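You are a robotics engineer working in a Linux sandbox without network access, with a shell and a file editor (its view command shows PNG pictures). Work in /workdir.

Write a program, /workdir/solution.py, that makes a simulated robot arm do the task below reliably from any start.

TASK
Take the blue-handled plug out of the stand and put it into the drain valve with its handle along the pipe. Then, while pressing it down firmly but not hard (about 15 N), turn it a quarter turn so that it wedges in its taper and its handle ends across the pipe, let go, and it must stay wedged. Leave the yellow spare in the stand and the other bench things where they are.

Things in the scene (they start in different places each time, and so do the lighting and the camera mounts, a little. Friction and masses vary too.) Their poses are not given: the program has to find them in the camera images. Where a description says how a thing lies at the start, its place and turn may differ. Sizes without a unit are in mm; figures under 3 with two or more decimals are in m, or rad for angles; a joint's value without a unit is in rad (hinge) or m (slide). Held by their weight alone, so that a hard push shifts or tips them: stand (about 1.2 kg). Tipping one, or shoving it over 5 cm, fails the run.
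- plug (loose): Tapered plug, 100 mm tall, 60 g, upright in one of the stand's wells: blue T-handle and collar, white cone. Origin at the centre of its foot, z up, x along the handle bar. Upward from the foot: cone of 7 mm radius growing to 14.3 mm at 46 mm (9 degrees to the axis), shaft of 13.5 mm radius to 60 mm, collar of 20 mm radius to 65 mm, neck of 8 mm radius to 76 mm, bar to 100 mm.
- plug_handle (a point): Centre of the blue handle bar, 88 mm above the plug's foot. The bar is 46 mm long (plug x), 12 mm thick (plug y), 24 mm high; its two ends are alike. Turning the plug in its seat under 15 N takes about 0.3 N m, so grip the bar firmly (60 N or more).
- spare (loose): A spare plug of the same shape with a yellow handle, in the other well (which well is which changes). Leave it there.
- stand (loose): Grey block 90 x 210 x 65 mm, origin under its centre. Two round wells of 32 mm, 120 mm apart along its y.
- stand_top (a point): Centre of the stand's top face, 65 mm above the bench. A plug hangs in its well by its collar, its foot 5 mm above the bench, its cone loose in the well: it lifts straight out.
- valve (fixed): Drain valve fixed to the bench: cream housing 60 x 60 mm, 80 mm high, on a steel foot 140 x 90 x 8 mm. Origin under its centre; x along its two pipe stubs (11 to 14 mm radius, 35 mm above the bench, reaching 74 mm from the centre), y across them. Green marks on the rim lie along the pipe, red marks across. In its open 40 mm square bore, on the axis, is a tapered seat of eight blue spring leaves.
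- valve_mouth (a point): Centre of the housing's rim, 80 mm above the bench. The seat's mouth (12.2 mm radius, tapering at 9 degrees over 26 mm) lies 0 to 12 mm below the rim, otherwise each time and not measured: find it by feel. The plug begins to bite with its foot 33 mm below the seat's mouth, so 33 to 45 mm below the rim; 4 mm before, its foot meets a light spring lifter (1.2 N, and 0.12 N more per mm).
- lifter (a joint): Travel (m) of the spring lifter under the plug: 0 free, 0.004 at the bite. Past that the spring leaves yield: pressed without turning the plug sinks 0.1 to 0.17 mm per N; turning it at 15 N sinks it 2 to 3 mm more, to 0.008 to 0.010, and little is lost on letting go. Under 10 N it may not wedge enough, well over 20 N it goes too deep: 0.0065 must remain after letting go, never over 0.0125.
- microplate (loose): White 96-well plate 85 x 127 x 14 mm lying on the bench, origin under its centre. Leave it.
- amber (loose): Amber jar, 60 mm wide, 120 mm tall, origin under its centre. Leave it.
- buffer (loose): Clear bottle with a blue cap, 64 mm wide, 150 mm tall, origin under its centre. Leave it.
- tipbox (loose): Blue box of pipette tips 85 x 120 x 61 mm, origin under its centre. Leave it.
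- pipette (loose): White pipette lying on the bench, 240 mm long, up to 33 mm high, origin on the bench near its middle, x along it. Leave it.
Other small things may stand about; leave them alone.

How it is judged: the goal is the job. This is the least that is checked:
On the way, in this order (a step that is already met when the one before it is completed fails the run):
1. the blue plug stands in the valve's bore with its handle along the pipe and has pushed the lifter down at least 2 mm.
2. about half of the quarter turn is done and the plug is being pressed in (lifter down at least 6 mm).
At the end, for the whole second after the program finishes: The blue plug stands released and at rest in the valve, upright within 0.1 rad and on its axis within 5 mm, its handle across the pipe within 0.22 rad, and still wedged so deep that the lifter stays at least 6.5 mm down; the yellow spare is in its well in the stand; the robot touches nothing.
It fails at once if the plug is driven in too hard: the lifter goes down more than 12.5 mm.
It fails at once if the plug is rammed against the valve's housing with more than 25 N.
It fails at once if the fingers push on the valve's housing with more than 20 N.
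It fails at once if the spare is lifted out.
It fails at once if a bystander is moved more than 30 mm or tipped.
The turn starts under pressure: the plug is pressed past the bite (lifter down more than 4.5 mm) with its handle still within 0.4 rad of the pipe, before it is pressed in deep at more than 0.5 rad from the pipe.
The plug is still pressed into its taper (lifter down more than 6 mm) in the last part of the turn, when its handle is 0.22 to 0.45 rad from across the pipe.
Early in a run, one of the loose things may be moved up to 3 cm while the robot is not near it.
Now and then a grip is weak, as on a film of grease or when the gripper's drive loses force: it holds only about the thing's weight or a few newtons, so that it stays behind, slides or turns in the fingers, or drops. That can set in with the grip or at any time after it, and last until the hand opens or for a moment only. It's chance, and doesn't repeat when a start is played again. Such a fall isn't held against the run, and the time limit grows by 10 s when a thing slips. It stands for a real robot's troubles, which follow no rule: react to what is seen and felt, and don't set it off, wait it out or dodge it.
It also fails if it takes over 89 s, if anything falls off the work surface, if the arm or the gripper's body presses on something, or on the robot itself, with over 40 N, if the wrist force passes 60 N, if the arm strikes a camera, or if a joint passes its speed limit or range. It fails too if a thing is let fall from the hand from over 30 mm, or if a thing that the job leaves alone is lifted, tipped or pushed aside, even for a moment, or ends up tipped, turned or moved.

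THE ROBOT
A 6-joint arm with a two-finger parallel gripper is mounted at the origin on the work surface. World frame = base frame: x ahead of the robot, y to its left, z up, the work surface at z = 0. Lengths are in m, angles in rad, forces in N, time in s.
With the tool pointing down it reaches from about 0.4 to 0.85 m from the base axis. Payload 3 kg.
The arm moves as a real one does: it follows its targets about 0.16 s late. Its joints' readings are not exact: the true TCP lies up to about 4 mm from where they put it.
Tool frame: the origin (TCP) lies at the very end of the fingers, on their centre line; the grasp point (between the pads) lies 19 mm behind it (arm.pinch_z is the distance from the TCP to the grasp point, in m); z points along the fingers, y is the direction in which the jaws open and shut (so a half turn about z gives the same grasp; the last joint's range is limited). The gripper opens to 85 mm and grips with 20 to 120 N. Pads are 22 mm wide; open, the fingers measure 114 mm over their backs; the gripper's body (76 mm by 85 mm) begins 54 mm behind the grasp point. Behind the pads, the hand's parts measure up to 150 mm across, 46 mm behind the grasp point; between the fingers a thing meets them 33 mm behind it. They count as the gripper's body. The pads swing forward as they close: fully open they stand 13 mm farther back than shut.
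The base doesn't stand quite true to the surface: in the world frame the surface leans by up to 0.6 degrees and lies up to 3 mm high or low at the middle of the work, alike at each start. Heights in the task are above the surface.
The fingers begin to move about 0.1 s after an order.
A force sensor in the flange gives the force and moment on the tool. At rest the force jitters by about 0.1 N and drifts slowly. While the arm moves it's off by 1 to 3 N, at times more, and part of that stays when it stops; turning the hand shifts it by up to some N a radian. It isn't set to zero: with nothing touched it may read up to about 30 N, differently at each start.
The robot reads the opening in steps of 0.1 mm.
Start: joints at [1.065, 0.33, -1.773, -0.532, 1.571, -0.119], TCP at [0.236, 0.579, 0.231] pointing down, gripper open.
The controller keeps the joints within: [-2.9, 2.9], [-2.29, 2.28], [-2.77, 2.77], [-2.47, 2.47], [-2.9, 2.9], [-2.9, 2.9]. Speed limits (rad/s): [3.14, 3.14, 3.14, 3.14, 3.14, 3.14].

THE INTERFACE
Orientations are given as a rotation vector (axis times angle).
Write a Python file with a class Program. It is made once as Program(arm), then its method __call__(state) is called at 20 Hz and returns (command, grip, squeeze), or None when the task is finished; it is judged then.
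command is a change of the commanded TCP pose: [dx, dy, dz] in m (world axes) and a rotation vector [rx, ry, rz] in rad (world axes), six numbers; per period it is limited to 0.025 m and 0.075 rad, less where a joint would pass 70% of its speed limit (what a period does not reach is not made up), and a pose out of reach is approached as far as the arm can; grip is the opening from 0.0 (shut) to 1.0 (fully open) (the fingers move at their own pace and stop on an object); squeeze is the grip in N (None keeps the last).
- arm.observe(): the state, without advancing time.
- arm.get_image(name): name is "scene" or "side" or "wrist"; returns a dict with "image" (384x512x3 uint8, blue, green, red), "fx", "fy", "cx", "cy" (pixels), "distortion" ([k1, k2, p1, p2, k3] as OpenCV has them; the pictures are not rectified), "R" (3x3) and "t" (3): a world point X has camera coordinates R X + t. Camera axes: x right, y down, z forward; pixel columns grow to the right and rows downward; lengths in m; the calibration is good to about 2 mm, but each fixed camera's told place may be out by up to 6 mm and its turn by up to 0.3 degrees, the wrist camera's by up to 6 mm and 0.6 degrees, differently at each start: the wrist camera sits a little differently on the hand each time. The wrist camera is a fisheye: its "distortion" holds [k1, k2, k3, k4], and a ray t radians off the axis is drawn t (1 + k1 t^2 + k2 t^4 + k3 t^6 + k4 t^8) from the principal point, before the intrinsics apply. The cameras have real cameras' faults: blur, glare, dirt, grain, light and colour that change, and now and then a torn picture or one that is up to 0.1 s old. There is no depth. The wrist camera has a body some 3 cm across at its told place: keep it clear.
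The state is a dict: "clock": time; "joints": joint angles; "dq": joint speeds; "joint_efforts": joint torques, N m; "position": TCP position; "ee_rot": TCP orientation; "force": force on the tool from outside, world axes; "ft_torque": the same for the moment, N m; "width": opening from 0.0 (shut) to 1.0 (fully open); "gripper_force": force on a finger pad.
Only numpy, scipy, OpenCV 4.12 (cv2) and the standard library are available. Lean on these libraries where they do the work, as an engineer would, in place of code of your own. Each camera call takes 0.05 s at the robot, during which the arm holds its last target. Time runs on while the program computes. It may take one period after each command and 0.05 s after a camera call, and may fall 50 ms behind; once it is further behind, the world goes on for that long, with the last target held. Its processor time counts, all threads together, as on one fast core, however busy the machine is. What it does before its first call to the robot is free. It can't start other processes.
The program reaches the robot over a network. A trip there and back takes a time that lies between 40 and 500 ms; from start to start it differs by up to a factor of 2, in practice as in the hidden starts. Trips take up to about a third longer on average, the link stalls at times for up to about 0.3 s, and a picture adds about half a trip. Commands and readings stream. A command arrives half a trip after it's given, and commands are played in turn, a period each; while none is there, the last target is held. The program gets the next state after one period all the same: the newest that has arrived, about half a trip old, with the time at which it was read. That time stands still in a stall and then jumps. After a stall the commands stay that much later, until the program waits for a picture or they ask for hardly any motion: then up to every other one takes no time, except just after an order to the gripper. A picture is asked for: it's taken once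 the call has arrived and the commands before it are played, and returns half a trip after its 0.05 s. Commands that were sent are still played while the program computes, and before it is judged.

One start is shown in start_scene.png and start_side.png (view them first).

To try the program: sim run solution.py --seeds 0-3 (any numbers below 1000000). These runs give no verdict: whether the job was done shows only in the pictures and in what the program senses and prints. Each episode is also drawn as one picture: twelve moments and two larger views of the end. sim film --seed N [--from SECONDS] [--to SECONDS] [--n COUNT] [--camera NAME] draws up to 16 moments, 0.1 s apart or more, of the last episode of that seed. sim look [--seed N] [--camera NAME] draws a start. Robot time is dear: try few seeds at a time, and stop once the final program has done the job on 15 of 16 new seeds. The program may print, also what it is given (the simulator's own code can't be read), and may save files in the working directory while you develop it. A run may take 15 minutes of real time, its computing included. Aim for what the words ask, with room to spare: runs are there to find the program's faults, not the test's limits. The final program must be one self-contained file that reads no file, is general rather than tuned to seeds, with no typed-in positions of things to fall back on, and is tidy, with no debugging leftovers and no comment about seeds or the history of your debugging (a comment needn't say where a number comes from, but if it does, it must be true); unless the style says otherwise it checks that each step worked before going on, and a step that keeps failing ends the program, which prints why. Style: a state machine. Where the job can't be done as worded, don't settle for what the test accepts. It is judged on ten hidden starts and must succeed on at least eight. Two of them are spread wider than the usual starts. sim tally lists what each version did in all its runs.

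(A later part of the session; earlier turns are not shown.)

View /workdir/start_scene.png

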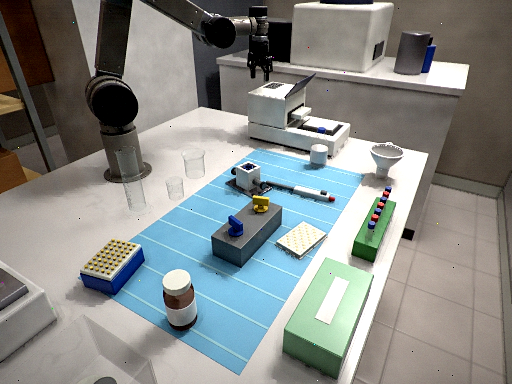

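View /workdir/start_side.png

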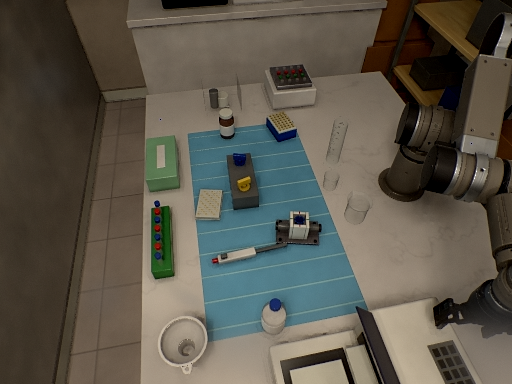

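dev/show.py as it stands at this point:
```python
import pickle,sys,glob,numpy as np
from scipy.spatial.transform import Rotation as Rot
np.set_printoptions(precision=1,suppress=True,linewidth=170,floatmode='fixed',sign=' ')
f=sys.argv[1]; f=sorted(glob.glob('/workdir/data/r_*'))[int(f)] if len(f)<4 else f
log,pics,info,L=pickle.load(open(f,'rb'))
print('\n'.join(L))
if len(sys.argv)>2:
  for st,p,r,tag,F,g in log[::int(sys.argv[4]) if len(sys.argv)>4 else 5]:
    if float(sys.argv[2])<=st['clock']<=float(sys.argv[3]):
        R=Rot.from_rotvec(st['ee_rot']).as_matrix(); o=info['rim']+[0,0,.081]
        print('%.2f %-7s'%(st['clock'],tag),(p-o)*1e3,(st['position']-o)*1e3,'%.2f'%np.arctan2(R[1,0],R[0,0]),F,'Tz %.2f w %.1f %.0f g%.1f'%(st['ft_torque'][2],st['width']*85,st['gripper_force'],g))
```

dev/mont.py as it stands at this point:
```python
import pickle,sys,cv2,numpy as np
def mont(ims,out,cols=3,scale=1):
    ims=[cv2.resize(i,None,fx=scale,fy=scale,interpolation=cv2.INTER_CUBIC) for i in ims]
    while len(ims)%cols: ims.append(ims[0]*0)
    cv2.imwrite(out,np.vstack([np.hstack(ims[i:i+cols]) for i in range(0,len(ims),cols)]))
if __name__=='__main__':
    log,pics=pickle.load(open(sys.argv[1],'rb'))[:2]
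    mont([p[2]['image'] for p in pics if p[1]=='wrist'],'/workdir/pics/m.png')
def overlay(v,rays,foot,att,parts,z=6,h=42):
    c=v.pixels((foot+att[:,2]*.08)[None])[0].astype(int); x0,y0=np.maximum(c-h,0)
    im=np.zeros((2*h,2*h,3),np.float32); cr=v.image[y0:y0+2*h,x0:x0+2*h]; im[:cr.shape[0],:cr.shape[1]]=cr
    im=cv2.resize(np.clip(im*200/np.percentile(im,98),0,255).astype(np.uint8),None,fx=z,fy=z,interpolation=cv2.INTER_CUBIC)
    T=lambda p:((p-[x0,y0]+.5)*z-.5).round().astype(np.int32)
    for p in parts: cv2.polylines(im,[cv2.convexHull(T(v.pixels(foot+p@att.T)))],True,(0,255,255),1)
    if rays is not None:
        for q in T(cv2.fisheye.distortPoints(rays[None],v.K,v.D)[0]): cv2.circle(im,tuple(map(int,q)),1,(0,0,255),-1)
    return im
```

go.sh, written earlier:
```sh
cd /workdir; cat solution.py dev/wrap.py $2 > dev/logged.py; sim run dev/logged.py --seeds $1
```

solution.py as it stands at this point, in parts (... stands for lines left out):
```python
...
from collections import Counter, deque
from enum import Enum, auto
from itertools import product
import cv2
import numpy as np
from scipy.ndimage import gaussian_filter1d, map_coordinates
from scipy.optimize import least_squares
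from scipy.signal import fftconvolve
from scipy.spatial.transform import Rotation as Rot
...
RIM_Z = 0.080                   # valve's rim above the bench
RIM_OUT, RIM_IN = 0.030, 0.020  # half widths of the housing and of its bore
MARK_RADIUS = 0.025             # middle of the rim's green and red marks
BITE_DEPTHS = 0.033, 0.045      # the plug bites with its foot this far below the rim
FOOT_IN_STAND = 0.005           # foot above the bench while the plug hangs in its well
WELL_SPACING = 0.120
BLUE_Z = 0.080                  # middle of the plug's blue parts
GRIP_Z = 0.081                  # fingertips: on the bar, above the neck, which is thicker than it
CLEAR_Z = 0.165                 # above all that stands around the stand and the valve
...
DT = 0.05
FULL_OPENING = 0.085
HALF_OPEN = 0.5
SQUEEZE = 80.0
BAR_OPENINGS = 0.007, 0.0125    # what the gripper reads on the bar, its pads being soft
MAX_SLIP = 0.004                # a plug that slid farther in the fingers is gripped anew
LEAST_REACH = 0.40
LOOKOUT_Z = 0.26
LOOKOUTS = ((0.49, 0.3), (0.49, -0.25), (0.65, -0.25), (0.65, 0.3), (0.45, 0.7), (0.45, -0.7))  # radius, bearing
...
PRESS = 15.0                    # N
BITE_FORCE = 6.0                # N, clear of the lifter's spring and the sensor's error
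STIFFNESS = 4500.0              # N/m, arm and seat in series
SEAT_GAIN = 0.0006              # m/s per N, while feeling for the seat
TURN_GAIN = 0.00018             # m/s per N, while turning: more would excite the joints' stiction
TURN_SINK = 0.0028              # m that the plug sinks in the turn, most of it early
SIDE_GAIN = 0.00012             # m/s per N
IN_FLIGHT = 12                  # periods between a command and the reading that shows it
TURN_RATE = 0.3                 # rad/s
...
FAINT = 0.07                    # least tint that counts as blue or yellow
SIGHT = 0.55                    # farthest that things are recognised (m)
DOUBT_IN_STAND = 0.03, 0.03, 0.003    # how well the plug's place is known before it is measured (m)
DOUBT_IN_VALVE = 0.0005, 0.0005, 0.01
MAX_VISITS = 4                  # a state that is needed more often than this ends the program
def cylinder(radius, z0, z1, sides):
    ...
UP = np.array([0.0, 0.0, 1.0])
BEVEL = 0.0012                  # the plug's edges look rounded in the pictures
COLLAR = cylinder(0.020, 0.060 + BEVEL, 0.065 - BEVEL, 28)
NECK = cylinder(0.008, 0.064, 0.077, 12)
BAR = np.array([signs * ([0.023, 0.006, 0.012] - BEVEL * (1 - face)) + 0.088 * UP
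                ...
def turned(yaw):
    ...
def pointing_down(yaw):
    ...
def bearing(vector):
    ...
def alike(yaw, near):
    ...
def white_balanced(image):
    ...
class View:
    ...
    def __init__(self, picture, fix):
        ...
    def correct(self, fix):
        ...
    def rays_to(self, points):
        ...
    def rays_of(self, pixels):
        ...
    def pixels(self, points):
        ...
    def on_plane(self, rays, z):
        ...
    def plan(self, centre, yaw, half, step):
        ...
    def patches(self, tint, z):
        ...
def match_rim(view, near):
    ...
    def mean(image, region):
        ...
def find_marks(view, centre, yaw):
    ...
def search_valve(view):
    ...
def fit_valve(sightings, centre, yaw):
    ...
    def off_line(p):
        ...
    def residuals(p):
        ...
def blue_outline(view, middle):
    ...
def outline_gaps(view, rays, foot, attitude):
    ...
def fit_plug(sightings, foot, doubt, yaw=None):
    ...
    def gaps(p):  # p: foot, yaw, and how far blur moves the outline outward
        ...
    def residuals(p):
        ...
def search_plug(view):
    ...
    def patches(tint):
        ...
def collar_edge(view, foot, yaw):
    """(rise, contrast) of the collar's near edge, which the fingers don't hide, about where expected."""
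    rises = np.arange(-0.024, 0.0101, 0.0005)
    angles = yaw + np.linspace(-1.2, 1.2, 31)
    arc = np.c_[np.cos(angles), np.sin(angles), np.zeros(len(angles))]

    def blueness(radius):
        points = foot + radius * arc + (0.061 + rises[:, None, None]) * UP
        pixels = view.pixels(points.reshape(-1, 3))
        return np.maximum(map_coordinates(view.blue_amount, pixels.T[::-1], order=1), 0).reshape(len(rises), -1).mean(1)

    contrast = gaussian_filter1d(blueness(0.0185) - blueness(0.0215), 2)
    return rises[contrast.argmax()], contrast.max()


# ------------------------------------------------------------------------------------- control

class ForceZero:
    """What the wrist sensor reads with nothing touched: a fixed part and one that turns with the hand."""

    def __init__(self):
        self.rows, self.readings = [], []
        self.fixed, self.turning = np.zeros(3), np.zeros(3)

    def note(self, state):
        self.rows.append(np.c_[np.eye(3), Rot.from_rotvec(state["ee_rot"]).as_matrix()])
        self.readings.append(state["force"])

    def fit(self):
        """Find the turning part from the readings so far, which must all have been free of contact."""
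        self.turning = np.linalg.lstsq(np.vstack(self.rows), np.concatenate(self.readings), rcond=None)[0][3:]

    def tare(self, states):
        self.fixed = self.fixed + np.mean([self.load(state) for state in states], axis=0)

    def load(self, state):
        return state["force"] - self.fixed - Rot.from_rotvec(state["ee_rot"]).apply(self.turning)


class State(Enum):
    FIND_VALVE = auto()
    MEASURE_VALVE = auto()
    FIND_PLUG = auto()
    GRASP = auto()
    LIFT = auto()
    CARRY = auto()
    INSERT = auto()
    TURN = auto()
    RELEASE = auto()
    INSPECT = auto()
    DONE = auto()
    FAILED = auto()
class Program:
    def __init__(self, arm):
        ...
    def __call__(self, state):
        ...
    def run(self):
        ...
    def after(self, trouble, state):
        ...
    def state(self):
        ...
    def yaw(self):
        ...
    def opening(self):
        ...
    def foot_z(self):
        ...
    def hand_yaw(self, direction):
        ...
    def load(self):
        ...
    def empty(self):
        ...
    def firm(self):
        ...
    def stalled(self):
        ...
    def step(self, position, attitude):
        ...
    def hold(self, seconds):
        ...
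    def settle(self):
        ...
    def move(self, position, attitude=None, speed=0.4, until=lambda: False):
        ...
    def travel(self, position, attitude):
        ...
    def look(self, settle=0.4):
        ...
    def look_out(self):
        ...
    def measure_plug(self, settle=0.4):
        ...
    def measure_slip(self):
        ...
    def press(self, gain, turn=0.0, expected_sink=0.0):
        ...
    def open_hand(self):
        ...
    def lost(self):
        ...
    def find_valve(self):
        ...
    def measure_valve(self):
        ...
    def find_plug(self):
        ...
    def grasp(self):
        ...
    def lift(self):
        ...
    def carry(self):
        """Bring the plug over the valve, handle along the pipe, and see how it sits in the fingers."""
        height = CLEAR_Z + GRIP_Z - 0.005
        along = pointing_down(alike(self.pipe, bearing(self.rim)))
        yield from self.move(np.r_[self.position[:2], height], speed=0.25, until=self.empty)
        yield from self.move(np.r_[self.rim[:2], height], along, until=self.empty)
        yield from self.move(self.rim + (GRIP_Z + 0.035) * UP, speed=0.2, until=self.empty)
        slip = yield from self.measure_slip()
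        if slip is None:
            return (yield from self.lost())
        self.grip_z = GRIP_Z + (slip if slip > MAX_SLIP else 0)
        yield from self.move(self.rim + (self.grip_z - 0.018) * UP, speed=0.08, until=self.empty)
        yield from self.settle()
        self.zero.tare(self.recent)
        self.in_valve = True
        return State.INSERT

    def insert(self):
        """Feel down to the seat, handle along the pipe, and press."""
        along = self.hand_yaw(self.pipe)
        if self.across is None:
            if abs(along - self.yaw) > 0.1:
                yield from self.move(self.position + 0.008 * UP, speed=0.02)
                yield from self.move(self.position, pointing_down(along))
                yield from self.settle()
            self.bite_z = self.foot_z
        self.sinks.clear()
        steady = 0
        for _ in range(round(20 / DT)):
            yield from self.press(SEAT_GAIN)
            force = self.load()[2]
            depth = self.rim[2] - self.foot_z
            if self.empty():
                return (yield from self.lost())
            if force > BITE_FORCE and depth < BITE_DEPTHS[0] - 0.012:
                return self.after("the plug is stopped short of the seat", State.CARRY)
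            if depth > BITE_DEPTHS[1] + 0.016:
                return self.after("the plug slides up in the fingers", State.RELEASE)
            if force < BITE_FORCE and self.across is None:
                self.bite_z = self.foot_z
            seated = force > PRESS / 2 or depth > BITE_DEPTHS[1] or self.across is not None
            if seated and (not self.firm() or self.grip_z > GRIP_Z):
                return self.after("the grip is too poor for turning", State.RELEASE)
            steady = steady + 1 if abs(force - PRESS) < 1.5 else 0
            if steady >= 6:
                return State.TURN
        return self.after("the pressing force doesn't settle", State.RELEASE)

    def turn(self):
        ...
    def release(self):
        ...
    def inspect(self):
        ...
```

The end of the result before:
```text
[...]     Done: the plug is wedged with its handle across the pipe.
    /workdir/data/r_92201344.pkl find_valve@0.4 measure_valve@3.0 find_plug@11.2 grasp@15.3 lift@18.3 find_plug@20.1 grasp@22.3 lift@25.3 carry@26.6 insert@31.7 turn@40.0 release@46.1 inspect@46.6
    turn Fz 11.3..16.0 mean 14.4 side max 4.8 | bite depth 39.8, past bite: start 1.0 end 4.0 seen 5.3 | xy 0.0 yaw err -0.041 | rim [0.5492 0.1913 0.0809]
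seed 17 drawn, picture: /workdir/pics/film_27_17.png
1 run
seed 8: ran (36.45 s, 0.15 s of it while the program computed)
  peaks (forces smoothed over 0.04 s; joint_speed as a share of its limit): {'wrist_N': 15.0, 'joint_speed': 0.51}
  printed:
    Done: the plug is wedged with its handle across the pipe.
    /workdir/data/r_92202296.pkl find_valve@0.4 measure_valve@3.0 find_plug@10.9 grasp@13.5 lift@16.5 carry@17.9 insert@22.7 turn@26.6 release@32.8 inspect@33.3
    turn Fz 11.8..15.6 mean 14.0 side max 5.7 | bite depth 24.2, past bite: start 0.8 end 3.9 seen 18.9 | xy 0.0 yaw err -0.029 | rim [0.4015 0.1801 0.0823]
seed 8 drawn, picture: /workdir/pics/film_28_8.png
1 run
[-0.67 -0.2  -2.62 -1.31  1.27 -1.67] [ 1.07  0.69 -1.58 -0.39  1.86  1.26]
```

```bash
cd /workdir; python3 dev/show.py -1 14 28 6; python3 dev/show.py -2 17 46 20 | tail -30
```

```bash
cd /workdir; python3 - <<'E'
import sys; sys.path.insert(0,'dev')
from mont import *; import glob
ims=[]
for f in sorted(glob.glob('data/r_*'))[-2:]:
    pics=pickle.load(open(f,'rb'))[1]
    ims+=[np.clip(p[2]['image'][150:290,160:310]*(220/np.percentile(p[2]['image'],95)),0,255).astype(np.uint8) for p in pics[-5:]]
mont(ims,'pics/m.png',5,2.6)
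E
```

View /workdir/pics/m.png

```text
find_valve@0.4
fit_plug (array([ 0.5289, -0.1139,  0.0048]), -0.44998419907885356, 0.0004946511505581272)
measure_valve@3.0
fit_valve (array([0.4015, 0.1801, 0.0823]), 0.3458139633170345, array([-0.0015, -0.0005, -0.0045, -0.0023,  0.0032, -0.0011]), array([0.0001, 0.0001, 0.0002, 0.0001]))
find_plug@10.9
fit_plug None
fit_plug (array([ 0.5309, -0.1121,  0.0047]), 2.7015376990541924, 0.0002767687280372195)
grasp@13.5
fit_plug (array([ 0.531 , -0.1119,  0.0046]), 2.6862311029329957, 0.0002878916175497711)
collar_edge (0.01000000000000003, 16.031279)
lift@16.5
collar_edge (0.01000000000000003, 17.531849)
carry@17.9
collar_edge (0.01000000000000003, 15.614097)
insert@22.7
turn@26.6
release@32.8
inspect@33.3
fit_plug (array([0.4015, 0.1801, 0.0391]), 1.8876522419204096, 0.00028054533589485554)
14.18 grasp   [ 129.4 -292.2  -77.5] [ 133.4 -293.1  -53.4] -0.44 [ 3.0  4.3  5.5] Tz -0.03 w 42.5 0 g0.5
14.48 grasp   [ 129.4 -292.2  -77.5] [ 131.4 -292.5  -74.6] -0.44 [ 2.7  5.0  4.8] Tz -0.04 w 42.5 0 g0.5
15.16 grasp   [ 129.5 -292.1  -82.3] [ 129.8 -292.0  -76.8] -0.44 [ 0.2  0.0  0.2] Tz -0.05 w 42.5 0 g0.5
15.45 grasp   [ 129.5 -292.0  -85.7] [ 129.7 -291.9  -79.8] -0.44 [-0.1  0.3  0.5] Tz -0.06 w 42.5 0 g0.0
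15.76 grasp   [ 129.5 -292.0  -85.7] [ 129.7 -291.9  -84.8] -0.45 [ 0.2 -0.1 -0.0] Tz -0.04 w 31.7 0 g0.0
16.06 grasp   [ 129.5 -292.0  -85.7] [ 129.9 -292.0  -84.8] -0.46 [ 0.1  0.2  2.6] Tz -0.03 w 10.5 79 g0.0
16.65 lift    [ 129.5 -292.0  -81.0] [ 129.9 -292.0  -84.8] -0.46 [ 0.2  0.1  2.6] Tz -0.03 w 10.5 79 g0.0
16.94 lift    [ 129.5 -292.0  -60.4] [ 129.8 -291.9  -84.8] -0.46 [ 2.4 -0.5  4.6] Tz -0.05 w 10.5 79 g0.0
17.24 lift    [ 129.5 -292.0  -55.7] [ 126.7 -290.8  -69.2] -0.46 [-0.2 -0.0  0.3] Tz -0.07 w 10.5 78 g0.0
17.92 carry   [ 129.5 -292.0  -50.6] [ 129.6 -291.9  -55.2] -0.46 [-0.3 -0.2 -0.9] Tz -0.04 w 10.5 78 g0.0
18.22 carry   [ 129.5 -292.0    5.2] [ 129.5 -291.8  -52.5] -0.46 [ 0.5 -0.4 -1.5] Tz -0.06 w 10.5 78 g0.0
18.52 carry   [ 129.5 -292.0   66.7] [ 130.1 -292.1   -8.4] -0.46 [-0.7 -0.4 -0.5] Tz -0.04 w 10.5 78 g0.0
18.82 carry   [ 123.9 -279.5   77.7] [ 130.3 -292.1   55.2] -0.46 [ 0.6  0.2 -0.0] Tz -0.05 w 10.5 78 g0.0
19.12 carry   [  88.5 -199.6   77.7] [ 128.7 -289.3   80.2] -0.45 [ 0.8 -1.9  0.8] Tz -0.05 w 10.5 78 g0.0
19.40 carry   [ 41.0 -92.4  77.7] [ 103.7 -230.8   80.6] -0.29 [ 1.3 -0.0  1.6] Tz -0.05 w 10.5 79 g0.0
19.72 carry   [  5.6 -12.5  77.7] [  57.5 -122.3   81.5] 0.01 [-0.3  1.2  1.6] Tz -0.05 w 10.5 79 g0.0
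20.01 carry   [ 0.0 -0.0 66.6] [ 18.0 -33.5  81.4] 0.25 [ 0.1  0.5 -0.3] Tz -0.05 w 10.5 79 g0.0
20.32 carry   [  0.0   0.0  35.0] [ 0.6 -1.8 75.5] 0.34 [-0.5 -0.3  0.9] Tz -0.06 w 10.5 79 g0.0
20.61 carry   [  0.0   0.0  35.0] [ 0.3 -0.5 44.7] 0.34 [ 0.3  0.3 -1.0] Tz -0.07 w 10.5 79 g0.0
21.22 carry   [  0.0   0.0  26.7] [ 0.3 -0.1 35.7] 0.35 [-0.1 -0.3 -0.0] Tz -0.03 w 10.5 79 g0.0
21.52 carry   [ 0.0  0.0  4.5] [ 0.3 -0.1 30.0] 0.35 [ 0.1 -0.1 -0.3] Tz -0.05 w 10.5 79 g0.0
21.82 carry   [  0.0   0.0 -14.8] [ 0.4 -0.1 10.5] 0.35 [ 0.1  0.5 -0.4] Tz -0.06 w 10.5 79 g0.0
22.12 carry   [  0.0   0.0 -18.0] [  0.3  -0.1 -10.2] 0.35 [-0.8 -0.7 -0.2] Tz -0.05 w 10.5 79 g0.0
22.43 carry   [  0.0   0.0 -18.0] [  0.2   0.2 -17.2] 0.35 [ 0.0  0.4 -0.5] Tz -0.06 w 10.5 79 g0.0
22.73 insert  [  0.0   0.0 -18.5] [  0.3   0.2 -17.4] 0.35 [-0.2 -0.3  0.1] Tz -0.04 w 10.5 79 g0.0
23.02 insert  [  0.0   0.0 -19.9] [  0.2   0.2 -17.7] 0.35 [-0.3  0.1  0.5] Tz -0.06 w 20.0 0 g0.0
23.32 insert  [  0.0   0.0 -20.7] [  0.3   0.2 -18.9] 0.35 [-0.3 -0.4  0.6] Tz -0.05 w 25.5 0 g0.0
23.62 insert  [  0.0   0.0 -21.7] [  0.2   0.2 -19.9] 0.35 [-0.4 -0.6  0.6] Tz -0.04 w 25.5 0 g0.0
23.91 insert  [  0.0   0.0 -22.7] [  0.3   0.2 -20.7] 0.35 [-0.4 -0.5  1.4] Tz -0.05 w 8.2 78 g0.0
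24.22 insert  [  0.0   0.0 -23.5] [  0.3   0.2 -21.8] 0.35 [-0.3 -0.7  1.6] Tz -0.04 w 8.2 78 g0.0
24.52 insert  [  0.0   0.0 -24.5] [  0.2   0.2 -22.7] 0.35 [-0.2 -0.8  2.3] Tz -0.04 w 8.2 78 g0.0
24.82 insert  [  0.0  -0.0 -25.3] [  0.3   0.2 -23.6] 0.35 [-0.4 -1.5  3.1] Tz -0.06 w 8.2 79 g0.0
25.12 insert  [  0.0  -0.0 -25.9] [  0.4   0.3 -24.2] 0.35 [-1.0 -1.4  6.7] Tz -0.04 w 8.2 79 g0.0
25.42 insert  [ -0.0  -0.0 -26.1] [  0.7   0.3 -24.6] 0.35 [-2.1 -1.9 10.1] Tz -0.06 w 8.2 80 g0.0
25.73 insert  [ -0.1  -0.1 -26.3] [  0.8   0.3 -24.8] 0.35 [-2.7 -2.0 11.7] Tz -0.05 w 8.2 80 g0.0
26.01 insert  [ -0.1  -0.1 -26.5] [  0.8   0.4 -24.9] 0.35 [-2.8 -2.1 13.0] Tz -0.04 w 8.2 80 g0.0
26.32 insert  [ -0.2  -0.1 -26.5] [  0.8   0.3 -25.0] 0.35 [-2.9 -1.9 13.6] Tz -0.06 w 8.2 80 g0.0
26.62 turn    [ -0.2  -0.1 -26.6] [  0.8   0.3 -25.1] 0.35 [-2.8 -2.0 13.9] Tz -0.04 w 8.2 80 g0.0
26.93 turn    [ -0.3  -0.2 -26.8] [  0.7   0.3 -25.1] 0.35 [-2.8 -2.2 14.2] Tz -0.06 w 8.2 80 g0.0
27.23 turn    [ -0.3  -0.2 -27.1] [  0.6   0.3 -25.3] 0.38 [-1.8 -2.3 12.5] Tz -0.13 w 8.2 80 g0.0
27.52 turn    [ -0.4  -0.3 -27.5] [  0.5   0.3 -25.7] 0.44 [-1.6 -3.0 12.1] Tz -0.16 w 8.2 80 g0.0
27.82 turn    [ -0.4  -0.3 -27.9] [  0.5   0.3 -25.9] 0.52 [-1.5 -2.8 12.5] Tz -0.16 w 8.2 80 g0.0
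turn@40.0
release@46.1
inspect@46.6
fit_plug (array([0.5492, 0.1913, 0.0358]), 1.367599208734873, 0.00020380688856299405)
17.77 grasp   [ -96.4 -390.6  -75.6] [ -96.1 -390.4  -75.4] -0.45 [-2.6  2.7 19.1] Tz 0.34 w 10.1 80 g0.0
19.11 lift    [ -96.4 -390.6  -45.6] [ -97.1 -389.8  -51.3] -0.45 [-0.3  0.0 -0.9] Tz 0.36 w 16.1 0 g0.0
20.43 find_plug [ -96.4 -390.6   -3.0] [ -96.2 -390.3  -45.0] -0.45 [-0.5 -0.0 -1.2] Tz 0.36 w 42.5 0 g0.5
21.43 find_plug [-150.5 -364.6    8.1] [-144.9 -364.0   11.4] -0.44 [-0.2 -0.1 -0.4] Tz 0.41 w 42.5 0 g0.5
22.78 grasp   [ -96.2 -390.1  -75.3] [ -99.2 -391.2  -40.0] -0.47 [-0.2  0.4 -0.1] Tz 0.34 w 42.5 0 g0.5
24.11 grasp   [ -96.2 -390.2  -75.7] [ -95.9 -389.9  -75.6] -0.47 [-0.1 -0.0 -0.0] Tz 0.37 w 42.5 0 g0.0
25.43 lift    [ -96.2 -390.2  -67.9] [ -95.8 -390.0  -75.4] -0.48 [-2.3  1.7 19.4] Tz 0.38 w 10.1 80 g0.0
26.79 carry   [ -96.2 -390.2  -13.3] [ -96.0 -389.9  -45.2] -0.48 [-0.1  0.2 -1.3] Tz 0.36 w 10.1 78 g0.0
27.79 carry   [ -72.6 -294.6   79.1] [ -94.4 -383.7   78.9] -0.48 [-1.0 -0.9 -0.1] Tz 0.37 w 10.1 78 g0.0
28.79 carry   [-0.3 -1.2 79.1] [-19.6 -83.8  84.4] -0.23 [-0.4 -0.8 -1.2] Tz 0.39 w 10.1 78 g0.0
30.14 carry   [  0.0   0.0  31.8] [  0.4   0.1  35.9] -0.16 [-0.6 -0.1 -0.5] Tz 0.42 w 10.1 78 g0.0
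31.15 carry   [  0.0   0.0 -18.0] [ 0.2  0.1 -8.5] -0.16 [-0.4  0.5 -1.4] Tz 0.40 w 10.1 78 g0.0
32.15 insert  [  0.0   0.0 -20.2] [  0.1   0.1 -17.9] -0.16 [ 0.1 -0.3 -0.4] Tz 0.43 w 10.1 78 g0.0
33.15 insert  [  0.0   0.0 -23.5] [  0.2   0.1 -21.5] -0.16 [ 0.2 -0.1 -0.5] Tz 0.43 w 10.1 78 g0.0
34.14 insert  [  0.0   0.0 -27.0] [  0.2   0.1 -25.0] -0.16 [ 0.7 -0.1 -0.3] Tz 0.46 w 10.1 78 g0.0
35.15 insert  [  0.0   0.0 -30.5] [  0.2   0.4 -28.5] -0.16 [ 0.4  0.2  0.2] Tz 0.43 w 10.1 78 g0.0
36.15 insert  [  0.0   0.0 -34.0] [  0.2   0.3 -32.0] -0.16 [-0.1 -0.2 -0.6] Tz 0.41 w 10.1 78 g0.0
37.15 insert  [  0.0   0.0 -37.4] [  0.2   0.4 -35.4] -0.16 [-0.5  0.1  0.7] Tz 0.41 w 10.1 78 g0.0
38.14 insert  [  0.0   0.0 -40.4] [  0.3   0.2 -38.5] -0.16 [ 1.7  0.1  2.2] Tz 0.43 w 10.1 78 g0.0
39.15 insert  [  0.1  -0.0 -42.1] [  0.7   0.2 -40.5] -0.16 [-1.5 -1.5 11.4] Tz 0.43 w 10.1 80 g0.0
40.13 turn    [ -0.1  -0.1 -42.4] [  0.8   0.2 -40.8] -0.16 [-2.3 -1.6 14.0] Tz 0.44 w 10.1 80 g0.0
41.15 turn    [ -0.2  -0.1 -43.5] [  0.7   0.2 -41.5] -0.01 [-0.5 -0.6 12.5] Tz 0.34 w 10.1 80 g0.0
42.13 turn    [ -0.3  -0.1 -44.4] [  0.7   0.2 -42.4] 0.28 [-2.2  0.6 14.6] Tz 0.31 w 10.1 80 g0.0
43.14 turn    [ -0.4  -0.1 -45.0] [  0.6   0.2 -43.0] 0.58 [-2.0  2.1 15.5] Tz 0.25 w 10.1 80 g0.0
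44.14 turn    [ -0.6   0.0 -45.3] [  0.5   0.2 -43.4] 0.88 [-2.0  2.5 15.3] Tz 0.15 w 10.1 80 g0.0
45.15 turn    [ -0.7   0.3 -45.5] [  0.4   0.2 -43.7] 1.19 [-2.5  3.5 15.0] Tz 0.07 w 10.1 80 g0.0
```

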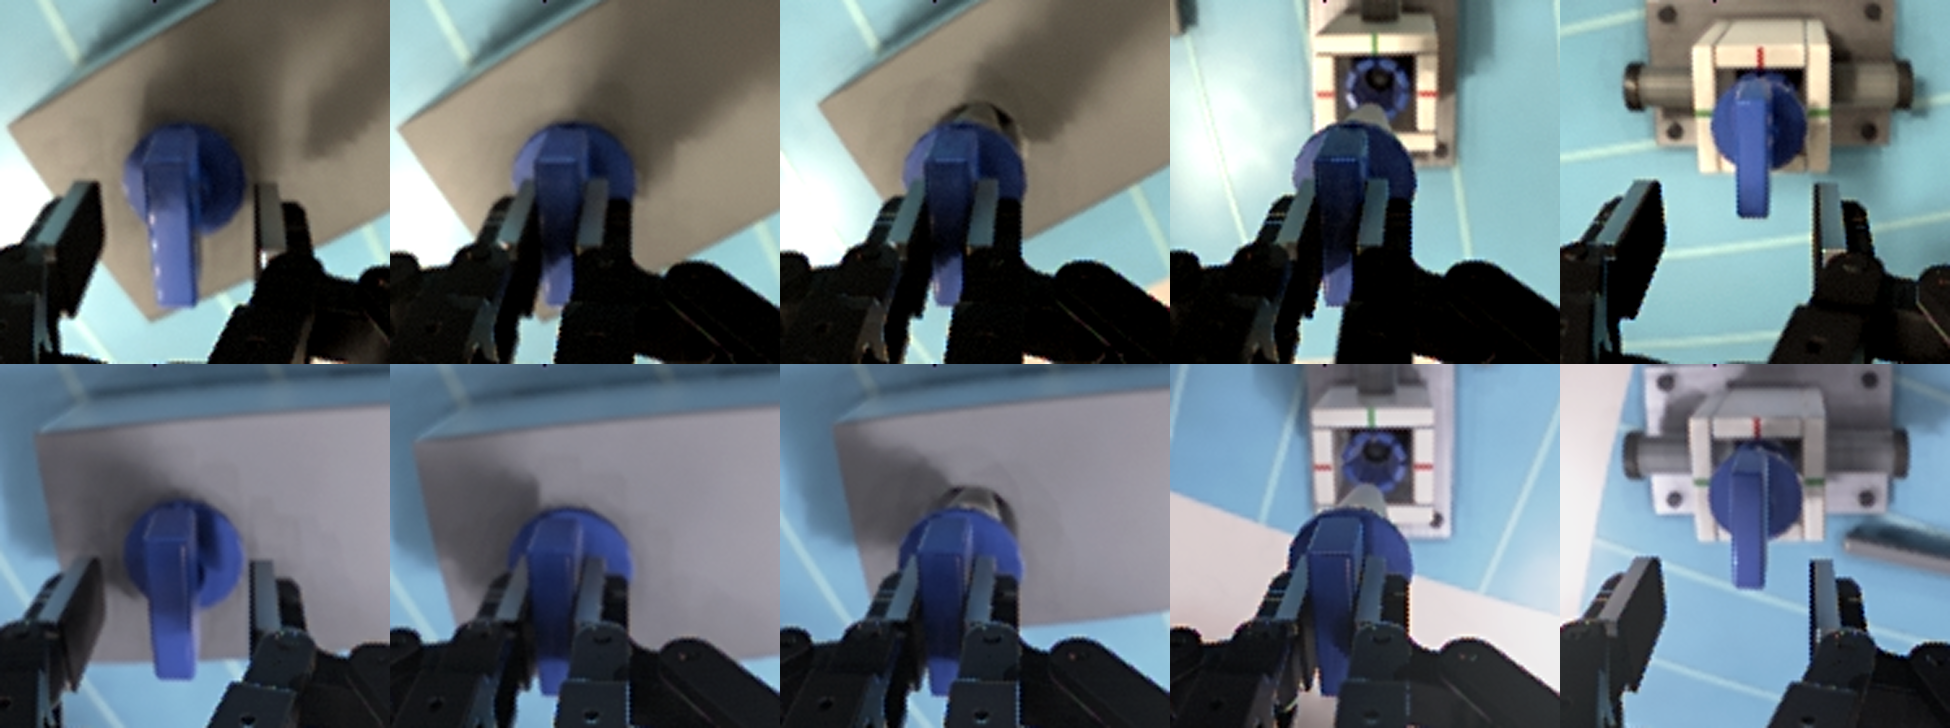

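```bash
cd /workdir; python3 - <<'E'
s=open('solution.py').read()
def rep(a,b,n=1):
    global s
    assert s.count(a)==1,a
    s=s.replace(a,b)
rep("    INSERT = auto()\n","    LOWER = auto()\n    INSERT = auto()\n")
rep('''        """Bring the plug over the valve, handle along the pipe, and see how it sits in the fingers."""''','''        """Bring the plug over the valve, handle along the pipe."""''')
rep('''along, until=self.empty)
''','''along, until=self.empty)
        return (yield from self.lost()) if self.empty() else State.LOWER

    def lower(self):
        """See how the plug sits in the fingers, then put its foot into the bore, short of the seat."""
''')
rep('''stopped short of the seat", State.CARRY)''','''stopped short of the seat", State.LOWER)''')
rep('''        steady = 0
''','''        steady, slipped = 0, self.grip_z > GRIP_Z
''')
rep('''            seated = force > PRESS / 2 or depth > BITE_DEPTHS[1] or self.across is not None
            if seated and (not self.firm() or self.grip_z > GRIP_Z):
''','''            slipped = slipped or not self.firm()
            if slipped and (force > PRESS / 2 or depth > BITE_DEPTHS[1] or self.across is not None):
''')
rep("rises = np.arange(-0.024, 0.0101, 0.0005)","rises = np.arange(-0.024, 0.0141, 0.0005)")
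open('solution.py','w').write(s)
E
cat > dev/f1.py <<'E'


_Q = Program
class Program(_Q):
    """faults: weak reading in the carry; weak reading in mid-turn"""
    def __call__(s, st):
        n = lambda t: sum(l.startswith(t) for l in s.line)
        st = dict(st)
        if n('carry') == 1 and n('release') == 0: st['gripper_force'] = 2.0
        if s.tag == 'turn' and n('turn') == 1 and s.across is not None and abs(s.across - s.yaw) < 0.9: st['gripper_force'] = 2.0
        return super().__call__(st)
E
cat > dev/f2.py <<'E'


_Q = Program
class Program(_Q):
    """faults: weak reading in the first lift; plug falls out as it enters the bore"""
    k = 0
    def __call__(s, st):
        n = lambda t: sum(l.startswith(t) for l in s.line)
        st = dict(st)
        if s.tag == 'lift' and n('lift') == 1: st['gripper_force'] = 2.0
        r = super().__call__(st)
        if r is None: return r
        c, g, q = r
        if s.tag == 'lower' and s.position[2] < s.rim[2] + GRIP_Z - 0.001 and s.k < 6: s.k += 1; g = 0.25
        return c, g, q
E
bash dev/go.sh 12 dev/f1.py;  python3 dev/show.py -1 32 70 10; bash dev/go.sh 11 dev/f2.py; python3 dev/show.py -1 30 50 10
```

```text
seed 12: ran (61.9 s, 0.09 s of it while the program computed)
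  peaks (forces smoothed over 0.04 s; joint_speed as a share of its limit): {'wrist_N': 19.59, 'joint_speed': 0.47}
  printed:
    32.9 s: the grip is too poor for turning; next RELEASE
    43.0 s: the grip gave way in the turn; next RELEASE
    45.3 s: the handle is not yet across the pipe; next GRASP
    Done: the plug is wedged with its handle across the pipe.
    /workdir/data/r_92204178.pkl find_valve@0.4 measure_valve@3.0 find_plug@11.2 grasp@14.8 lift@19.6 carry@20.8 lower@23.8 insert@26.5 release@32.9 inspect@33.3 grasp@35.1 insert@37.9 turn@39.5 release@43.0 inspect@43.4 grasp@45.3 insert@48.1 turn@53.5 release@58.2 inspect@58.6
    turn Fz 4.6..16.4 mean 11.5 side max 6.9 | bite depth 38.6, past bite: start 0.6 end 2.1 seen 1.5 | xy 0.1 yaw err 0.017 | rim [0.5694 0.3605 0.0812]
seed 12 drawn, picture: /workdir/pics/film_29_12.png
1 run
find_valve@0.4
fit_plug (array([ 0.467 , -0.2154,  0.0108]), 3.324878458358998, 0.0010540645516785507)
measure_valve@3.0
fit_valve (array([0.5694, 0.3605, 0.0812]), 2.756487912105261, array([-0.0007, -0.0006, -0.0062, -0.0016,  0.0008, -0.0047]), array([0.0001, 0.0001, 0.0002, 0.0001]))
find_plug@11.2
fit_plug (array([ 0.4633, -0.2196,  0.0049]), 0.10451645904863817, 0.0002498882251304608)
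grasp@14.8
fit_plug (array([ 0.4631, -0.2199,  0.004 ]), 0.10442392873780708, 0.00037550003263015115)
collar_edge (0.0015000000000000221, 18.877731)
lift@19.6
collar_edge (0.0015000000000000221, 20.200077)
carry@20.8
lower@23.8
collar_edge (0.0020000000000000226, 26.974468)
insert@26.5
release@32.9
inspect@33.3
fit_plug (array([0.5693, 0.3604, 0.0423]), 2.7603780335580055, 0.00022124006697732838)
grasp@35.1
fit_plug (array([0.5692, 0.3603, 0.0421]), 2.7467869850978293, 0.0002306087832112924)
collar_edge (0.0010000000000000217, 15.675705)
insert@37.9
turn@39.5
release@43.0
inspect@43.4
fit_plug (array([0.5694, 0.3602, 0.04  ]), 3.415297151367371, 0.00018720934130648744)
grasp@45.3
fit_plug (array([0.5694, 0.3601, 0.0404]), 3.41313919101845, 0.00021328134485304844)
collar_edge (0.0020000000000000226, 13.244087)
insert@48.1
turn@53.5
release@58.2
inspect@58.6
fit_plug (array([0.5695, 0.3604, 0.0411]), 1.202512103755346, 0.00020196067992542935)
32.12 insert  [  0.0  -0.0 -37.5] [  0.3   0.0 -35.8] -0.39 [ 0.4 -1.2  2.8] Tz 0.19 w 10.1 2 g0.0
32.58 insert  [  0.0  -0.1 -38.6] [  0.4   0.0 -37.0] -0.39 [ 0.2 -2.6  4.7] Tz 0.19 w 10.1 2 g0.0
33.12 release [ -0.0  -0.1 -38.9] [  0.6   0.1 -37.6] -0.39 [-1.6 -4.2  9.0] Tz 0.19 w 10.1 80 g0.5
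33.63 inspect [-0.0 -0.1 -9.0] [  0.1  -0.1 -38.7] -0.39 [-0.5  0.5 -0.1] Tz 0.20 w 42.5 0 g0.5
34.12 inspect [-0.0 -0.0  9.0] [-0.4  0.5  4.2] -0.38 [ 0.4  1.3  0.6] Tz 0.21 w 42.5 0 g0.5
34.62 inspect [ 0.0  0.0  9.0] [-0.1  0.6  9.4] -0.38 [-0.4  0.4 -0.2] Tz 0.18 w 42.5 0 g0.5
35.37 grasp   [ -0.1  -0.1 -20.9] [-0.1  0.6  9.6] -0.38 [-0.3  0.2 -0.3] Tz 0.18 w 42.5 0 g0.5
35.87 grasp   [ -0.1  -0.1 -39.0] [  0.2   0.7 -33.5] -0.38 [-0.2  0.8 -0.7] Tz 0.22 w 42.5 0 g0.5
36.61 grasp   [ -0.0  -0.0 -39.0] [ -0.1   0.5 -38.4] -0.38 [ 0.3 -0.3  0.1] Tz 0.21 w 42.5 0 g0.5
37.11 grasp   [  0.0   0.0 -39.1] [ -0.2   0.6 -38.7] -0.39 [ 0.0 -0.2  0.1] Tz 0.22 w 42.5 0 g0.0
37.61 grasp   [  0.0   0.0 -39.1] [ -0.0   0.3 -38.6] -0.39 [-1.4 -2.9  7.7] Tz 0.21 w 10.2 79 g0.0
38.38 insert  [ -0.1  -0.1 -40.6] [  0.2   0.4 -38.6] -0.39 [-4.8 -5.0  8.7] Tz 0.19 w 10.2 79 g0.0
38.87 insert  [ -0.4  -0.4 -40.4] [  0.5   0.6 -38.8] -0.39 [-8.1 -6.8 12.1] Tz 0.19 w 10.2 80 g0.0
39.38 insert  [ -0.7  -0.7 -40.7] [  0.2   0.5 -39.2] -0.39 [-5.4 -5.2 14.4] Tz 0.19 w 10.2 80 g0.0
39.88 turn    [ -1.0  -0.9 -40.8] [  0.1   0.4 -39.3] -0.39 [-3.6 -4.0 15.2] Tz 0.20 w 10.2 80 g0.0
40.38 turn    [ -1.0  -1.1 -41.5] [ -0.1   0.0 -39.7] -0.30 [-2.1 -0.4  9.5] Tz 0.06 w 10.2 80 g0.0
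40.88 turn    [ -1.1  -1.1 -42.2] [ -0.2  -0.0 -39.8] -0.18 [-1.1  1.0  6.3] Tz 0.01 w 10.2 79 g0.0
41.38 turn    [ -1.1  -1.1 -42.6] [  0.0   0.1 -39.9] -0.13 [-4.0 -2.0 14.9] Tz -0.03 w 10.2 80 g0.0
41.88 turn    [ -1.4  -1.2 -42.9] [  0.1   0.1 -40.1] -0.07 [-4.7 -2.1 11.8] Tz -0.07 w 10.2 80 g0.0
42.38 turn    [ -1.5  -1.2 -43.5] [ -0.2  -0.1 -40.5] 0.06 [-2.1 -0.5 11.9] Tz -0.16 w 10.2 80 g0.0
42.88 turn    [ -1.6  -1.2 -44.0] [ -0.1   0.0 -40.7] 0.20 [-3.1 -2.3 15.8] Tz -0.20 w 10.2 80 g0.0
43.37 release [ -1.6  -1.2 -44.0] [ -1.1  -0.5 -43.0] 0.30 [ 0.4 -1.0 -0.5] Tz -0.10 w 32.1 0 g0.5
43.88 inspect [-1.6 -1.2 -1.5] [ -3.8  -2.9 -41.1] 0.31 [ 0.3 -0.6 -1.4] Tz -0.09 w 42.5 0 g0.5
44.38 inspect [-0.4 -0.3  9.0] [-1.3 -1.6  7.2] 0.31 [ 0.0 -1.4 -0.4] Tz -0.12 w 42.5 0 g0.5
44.88 inspect [ 0.0  0.0  9.0] [ 0.7 -0.3 11.4] 0.31 [ 0.2 -0.9 -0.8] Tz -0.12 w 42.5 0 g0.5
45.62 grasp   [  0.0  -0.2 -24.6] [ 0.5 -0.5  6.3] 0.31 [-0.4 -0.8 -0.7] Tz -0.11 w 42.5 0 g0.5
46.12 grasp   [  0.0  -0.3 -41.2] [  0.6  -0.4 -36.9] 0.28 [ 0.5 -0.9 -0.7] Tz -0.09 w 42.5 0 g0.5
46.87 grasp   [  0.0  -0.1 -40.9] [  0.5  -0.5 -40.6] 0.27 [-0.0  0.0  0.0] Tz -0.07 w 42.5 0 g0.5
47.35 grasp   [  0.0   0.0 -40.8] [  0.3  -0.2 -40.6] 0.27 [ 0.3  0.3 -0.3] Tz -0.09 w 42.5 0 g0.0
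47.86 grasp   [  0.0   0.0 -40.8] [  0.2   0.2 -40.4] 0.27 [-3.1 -2.8 17.1] Tz -0.05 w 10.1 80 g0.0
48.60 insert  [ -0.1  -0.1 -40.4] [  0.2   0.2 -40.4] 0.27 [-3.1 -2.6 17.2] Tz -0.04 w 10.1 80 g0.0
49.09 insert  [ -0.2  -0.2 -40.2] [  0.2   0.2 -40.4] 0.27 [-3.0 -2.6 17.2] Tz -0.05 w 10.1 80 g0.0
49.59 insert  [ -0.3  -0.3 -39.9] [  0.2   0.2 -40.4] 0.27 [-3.1 -2.6 17.2] Tz -0.07 w 10.1 80 g0.0
50.10 insert  [ -0.5  -0.4 -39.6] [  0.2   0.2 -40.4] 0.27 [-3.1 -2.6 17.4] Tz -0.06 w 10.1 80 g0.0
50.60 insert  [ -0.6  -0.5 -39.4] [  0.2   0.2 -40.4] 0.27 [-3.2 -2.6 17.3] Tz -0.06 w 10.1 80 g0.0
51.09 insert  [ -0.7  -0.6 -39.1] [  0.2   0.2 -40.4] 0.27 [-2.9 -2.6 17.4] Tz -0.05 w 10.1 80 g0.0
51.59 insert  [ -0.8  -0.7 -38.9] [  0.2   0.2 -40.4] 0.27 [-3.1 -2.4 17.1] Tz -0.06 w 10.1 80 g0.0
52.09 insert  [ -1.0  -0.8 -38.6] [  0.2   0.2 -40.4] 0.27 [-3.1 -2.5 17.2] Tz -0.05 w 10.1 80 g0.0
52.59 insert  [ -1.1  -0.9 -38.4] [  0.2   0.2 -40.4] 0.27 [-3.1 -2.6 17.2] Tz -0.05 w 10.1 80 g0.0
53.09 insert  [ -1.2  -0.9 -39.0] [  0.2   0.2 -40.3] 0.27 [-2.4 -2.2  8.5] Tz -0.04 w 10.1 79 g0.0
53.60 turn    [ -1.2  -1.0 -38.7] [  0.1   0.2 -40.4] 0.27 [-1.1 -1.7 15.4] Tz -0.07 w 10.1 80 g0.0
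54.10 turn    [ -1.2  -1.0 -39.0] [  0.1   0.1 -40.4] 0.30 [-0.8 -2.4 13.6] Tz -0.24 w 10.1 79 g0.0
54.60 turn    [ -1.2  -1.1 -39.2] [ -0.1   0.0 -40.7] 0.42 [ 2.4 -0.7 14.3] Tz -0.33 w 10.1 79 g0.0
55.10 turn    [ -1.1  -1.1 -39.6] [ -0.2   0.0 -40.7] 0.56 [  3.2   0.1  11.3] Tz -0.37 w 10.1 79 g0.0
55.60 turn    [ -0.9  -1.1 -40.0] [ -0.2  -0.0 -40.8] 0.71 [  4.1   0.4  10.2] Tz -0.46 w 10.1 79 g0.0
56.10 turn    [ -0.7  -1.1 -40.4] [ -0.2  -0.0 -40.8] 0.83 [ 4.7  0.7  9.6] Tz -0.51 w 10.1 79 g0.0
56.60 turn    [ -0.6  -1.1 -40.8] [ -0.2   0.0 -40.8] 0.93 [  4.6   0.6  10.2] Tz -0.53 w 10.1 79 g0.0
57.08 turn    [ -0.3  -1.1 -41.1] [ -0.2   0.0 -40.8] 1.02 [  4.8   0.6  10.3] Tz -0.54 w 10.1 79 g0.0
57.60 turn    [ -0.1  -1.1 -41.4] [ -0.3   0.0 -40.8] 1.13 [  4.4   0.3  10.0] Tz -0.57 w 10.1 79 g0.0
58.10 turn    [  0.1  -1.1 -41.7] [ -0.3   0.1 -40.8] 1.18 [ 4.9 -0.4  9.9] Tz -0.54 w 10.1 79 g0.0
58.60 release [  0.1  -1.1 -41.8] [ -0.4   0.3 -40.8] 1.18 [-0.3 -0.4 -1.6] Tz -0.35 w 33.3 0 g0.5
59.10 inspect [ 0.1 -1.1  2.1] [ -2.5  -0.7 -38.3] 1.19 [ 0.4  0.3 -1.3] Tz -0.37 w 42.5 0 g0.5
59.59 inspect [ 0.0 -0.1  9.0] [-0.4  0.1  7.9] 1.19 [-0.4  0.3 -0.7] Tz -0.36 w 42.5 0 g0.5
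60.09 inspect [ 0.0  0.0  9.0] [ 0.4 -0.1  9.7] 1.19 [ 0.3 -0.1 -1.3] Tz -0.38 w 42.5 0 g0.5
seed 11: ran (57.43 s, 0.12 s of it while the program computed)
  peaks (forces smoothed over 0.04 s; joint_speed as a share of its limit): {'wrist_N': 19.7, 'joint_speed': 0.5}
  printed:
    21.6 s: the grip is weak, so the plug was put back; next FIND_PLUG
    34.3 s: the plug slipped out of the fingers; next INSPECT
    Done: the plug is wedged with its handle across the pipe.
    /workdir/data/r_92205602.pkl find_valve@0.4 measure_valve@3.0 find_plug@11.3 grasp@15.5 lift@18.6 find_plug@21.6 grasp@23.9 lift@27.0 carry@28.2 lower@30.9 insert@33.7 inspect@34.3 grasp@36.0 insert@39.0 turn@46.7 release@53.1 inspect@53.9
    turn Fz 8.1..19.9 mean 14.3 side max 7.0 | bite depth 43.1, past bite: start 3.9 end 6.8 seen 5.8 | xy 0.0 yaw err -0.011 | rim [0.4048 0.2707 0.0825]
seed 11 drawn, picture: /workdir/pics/film_30_11.png
1 run
find_valve@0.4
measure_valve@3.0
fit_valve (array([0.4048, 0.2707, 0.0825]), 2.574654718248997, array([-0.0025,  0.0028, -0.0083,  0.001 ,  0.0053,  0.0026]), array([0.0001, 0.0001, 0.0002, 0.0002]))
find_plug@11.3
fit_plug (array([ 0.4636, -0.2086,  0.0053]), 0.02231315702244309, 0.0004014511919265537)
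fit_plug (array([ 0.4639, -0.2081,  0.0049]), -0.038616531610338616, 0.00022452058281241278)
grasp@15.5
fit_plug (array([ 0.4638, -0.2077,  0.0042]), -0.04352796056444768, 0.00030558752793819437)
collar_edge (0.0030000000000000235, 17.403744)
lift@18.6
collar_edge (0.0020000000000000226, 19.434204)
find_plug@21.6
fit_plug (array([ 0.4639, -0.2077,  0.0048]), 3.078050933065273, 0.00023369948692922621)
grasp@23.9
fit_plug (array([ 0.4639, -0.2074,  0.0046]), 3.073389063336534, 0.0002956214851937454)
collar_edge (0.002500000000000023, 17.727758)
lift@27.0
collar_edge (0.0020000000000000226, 18.942783)
carry@28.2
lower@30.9
collar_edge (0.0020000000000000226, 18.267336)
insert@33.7
inspect@34.3
fit_plug (array([0.4048, 0.2707, 0.0401]), 2.5235954064311614, 0.00022568830834146218)
grasp@36.0
fit_plug (array([0.4051, 0.2709, 0.0418]), 2.524734626901921, 0.00033407245183232604)
collar_edge (0.0010000000000000217, 12.813231)
insert@39.0
turn@46.7
release@53.1
inspect@53.9
fit_plug (array([0.4048, 0.2707, 0.0336]), 0.9928571863040654, 0.00028758353108066946)
30.15 carry   [  19.0 -153.5   77.5] [  42.7 -311.4   82.2] -0.24 [-0.9  0.3 -0.5] Tz 0.07 w 10.1 78 g0.0
30.66 carry   [  1.9 -15.6  77.5] [  14.2 -122.0   79.3] -0.44 [-1.2  0.5  0.2] Tz 0.05 w 10.1 78 g0.0
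31.14 lower   [  0.0   0.0  46.0] [-1.4 -9.5 79.1] -0.56 [-0.6  1.9  0.2] Tz 0.05 w 10.1 78 g0.0
31.63 lower   [  0.0   0.0  35.0] [  2.6   1.6  45.7] -0.57 [-0.2  0.7 -0.3] Tz 0.07 w 10.1 78 g0.0
32.50 lower   [ 0.0  0.0  8.5] [  0.3   0.3  33.4] -0.57 [-0.4  0.7 -0.3] Tz 0.06 w 10.1 78 g0.0
33.00 lower   [  0.0   0.0 -18.0] [ 0.4  0.0  1.1] -0.57 [-0.2  1.1  0.3] Tz 0.05 w 17.2 0 g0.0
33.48 lower   [  0.0   0.0 -18.0] [  0.3   0.0 -17.2] -0.57 [ 0.2  0.6  0.1] Tz 0.04 w 0.0 0 g0.0
33.99 insert  [  0.0   0.0 -18.3] [  0.3   0.0 -17.4] -0.57 [-0.1  0.1  0.3] Tz 0.05 w 0.0 0 g0.5
34.50 inspect [ 0.0  0.0 -2.4] [  0.4   0.1 -17.5] -0.57 [-0.4  0.5  0.3] Tz 0.02 w 42.5 0 g0.5
35.00 inspect [ 0.0  0.0  9.0] [-1.8 -0.9  1.2] -0.57 [ 0.3  0.1  0.0] Tz 0.03 w 42.5 0 g0.5
35.49 inspect [ 0.0  0.0  9.0] [ 0.1 -0.1  9.2] -0.57 [-0.4  0.3 -0.1] Tz 0.05 w 42.5 0 g0.5
36.33 grasp   [  0.0   0.0 -25.4] [ 0.2  0.2  9.6] -0.57 [-0.4  0.3 -0.4] Tz 0.05 w 42.5 0 g0.5
36.84 grasp   [  0.0   0.0 -42.3] [  3.1   1.6 -29.5] -0.61 [-0.6 -0.5 -0.7] Tz 0.04 w 42.5 0 g0.5
37.67 grasp   [  0.0   0.0 -41.1] [  0.3   0.3 -41.7] -0.62 [ 0.2  0.0  0.2] Tz 0.05 w 42.5 0 g0.5
38.17 grasp   [  0.0   0.0 -40.6] [  0.1   0.2 -41.9] -0.62 [ 0.2 -0.1 -0.5] Tz 0.05 w 42.5 0 g0.0
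38.67 grasp   [  0.0   0.0 -40.6] [ -0.4   0.0 -40.7] -0.62 [-0.2 -0.4 -0.7] Tz 0.05 w 10.2 80 g0.0
39.43 insert  [  0.0   0.0 -42.8] [ -0.4  -0.0 -40.6] -0.62 [-0.2 -0.1 -0.6] Tz 0.06 w 10.2 80 g0.0
40.01 insert  [ -0.0  -0.0 -44.4] [  0.5   0.4 -41.6] -0.62 [-3.6 -1.3  2.6] Tz 0.05 w 10.2 80 g0.0
40.50 insert  [ -0.3  -0.1 -45.4] [  1.0   0.6 -43.1] -0.62 [-9.6 -3.5  6.3] Tz 0.05 w 10.2 81 g0.0
41.01 insert  [ -0.9  -0.3 -46.1] [  1.5   0.9 -43.4] -0.62 [-13.5  -6.2   9.1] Tz 0.03 w 10.2 81 g0.0
41.51 insert  [ -1.5  -0.7 -46.8] [  1.6   1.0 -43.5] -0.62 [-14.3  -6.7  10.0] Tz 0.04 w 10.2 82 g0.0
41.99 insert  [ -2.1  -1.0 -47.5] [  1.3   0.8 -43.6] -0.62 [-12.2  -5.1   8.5] Tz 0.04 w 10.2 81 g0.0
42.50 insert  [ -2.7  -1.2 -48.2] [  0.7   0.5 -44.5] -0.62 [-9.7 -3.8  8.1] Tz 0.05 w 10.2 81 g0.0
42.99 insert  [ -3.2  -1.3 -49.1] [  0.4   0.4 -45.1] -0.62 [-8.5 -2.7  7.3] Tz 0.03 w 10.2 81 g0.0
43.51 insert  [ -3.6  -1.4 -50.0] [  0.1   0.2 -45.9] -0.62 [-7.5 -2.4  7.9] Tz 0.03 w 10.2 81 g0.0
44.00 insert  [ -4.0  -1.5 -50.5] [  0.0   0.2 -46.4] -0.62 [-8.3 -1.8 10.6] Tz 0.04 w 10.2 81 g0.0
44.51 insert  [ -4.5  -1.5 -50.8] [ -0.1   0.2 -46.6] -0.62 [-7.4 -1.2 12.3] Tz 0.05 w 10.2 82 g0.0
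45.01 insert  [ -4.8  -1.5 -51.1] [ -0.2   0.1 -46.7] -0.62 [-6.4 -0.8 12.9] Tz 0.04 w 10.2 82 g0.0
45.51 insert  [ -5.1  -1.5 -51.3] [ -0.3   0.1 -46.8] -0.62 [-5.5 -0.3 13.3] Tz 0.07 w 10.2 82 g0.0
46.01 insert  [ -5.3  -1.5 -51.5] [ -0.4   0.0 -46.9] -0.62 [-4.8  0.1 13.4] Tz 0.04 w 10.2 82 g0.0
46.51 insert  [ -5.4  -1.6 -51.7] [ -0.7   0.3 -47.0] -0.62 [-2.3 -3.7 13.9] Tz 0.02 w 10.2 82 g0.0
47.00 turn    [ -5.5  -1.8 -51.9] [ -0.7   0.3 -47.0] -0.62 [-1.4 -3.1 14.2] Tz 0.03 w 10.2 82 g0.0
47.51 turn    [ -5.5  -1.8 -52.5] [ -0.8   0.2 -47.3] -0.54 [-1.2 -1.6 13.9] Tz -0.05 w 10.2 82 g0.0
48.01 turn    [ -5.5  -1.9 -53.0] [ -0.6   0.3 -47.8] -0.43 [-2.7 -3.4 14.2] Tz -0.05 w 10.2 82 g0.0
48.49 turn    [ -5.6  -2.0 -53.5] [ -0.8   0.2 -48.2] -0.30 [-1.2 -3.0 15.3] Tz -0.06 w 10.2 82 g0.0
49.01 turn    [ -5.6  -2.2 -53.8] [ -0.7   0.2 -48.6] -0.15 [-2.9 -5.0 15.1] Tz -0.11 w 10.2 82 g0.0
49.51 turn    [ -5.7  -2.3 -54.3] [ -1.0   0.0 -48.8] -0.00 [ 1.1 -2.4 10.9] Tz -0.10 w 10.2 81 g0.0
```

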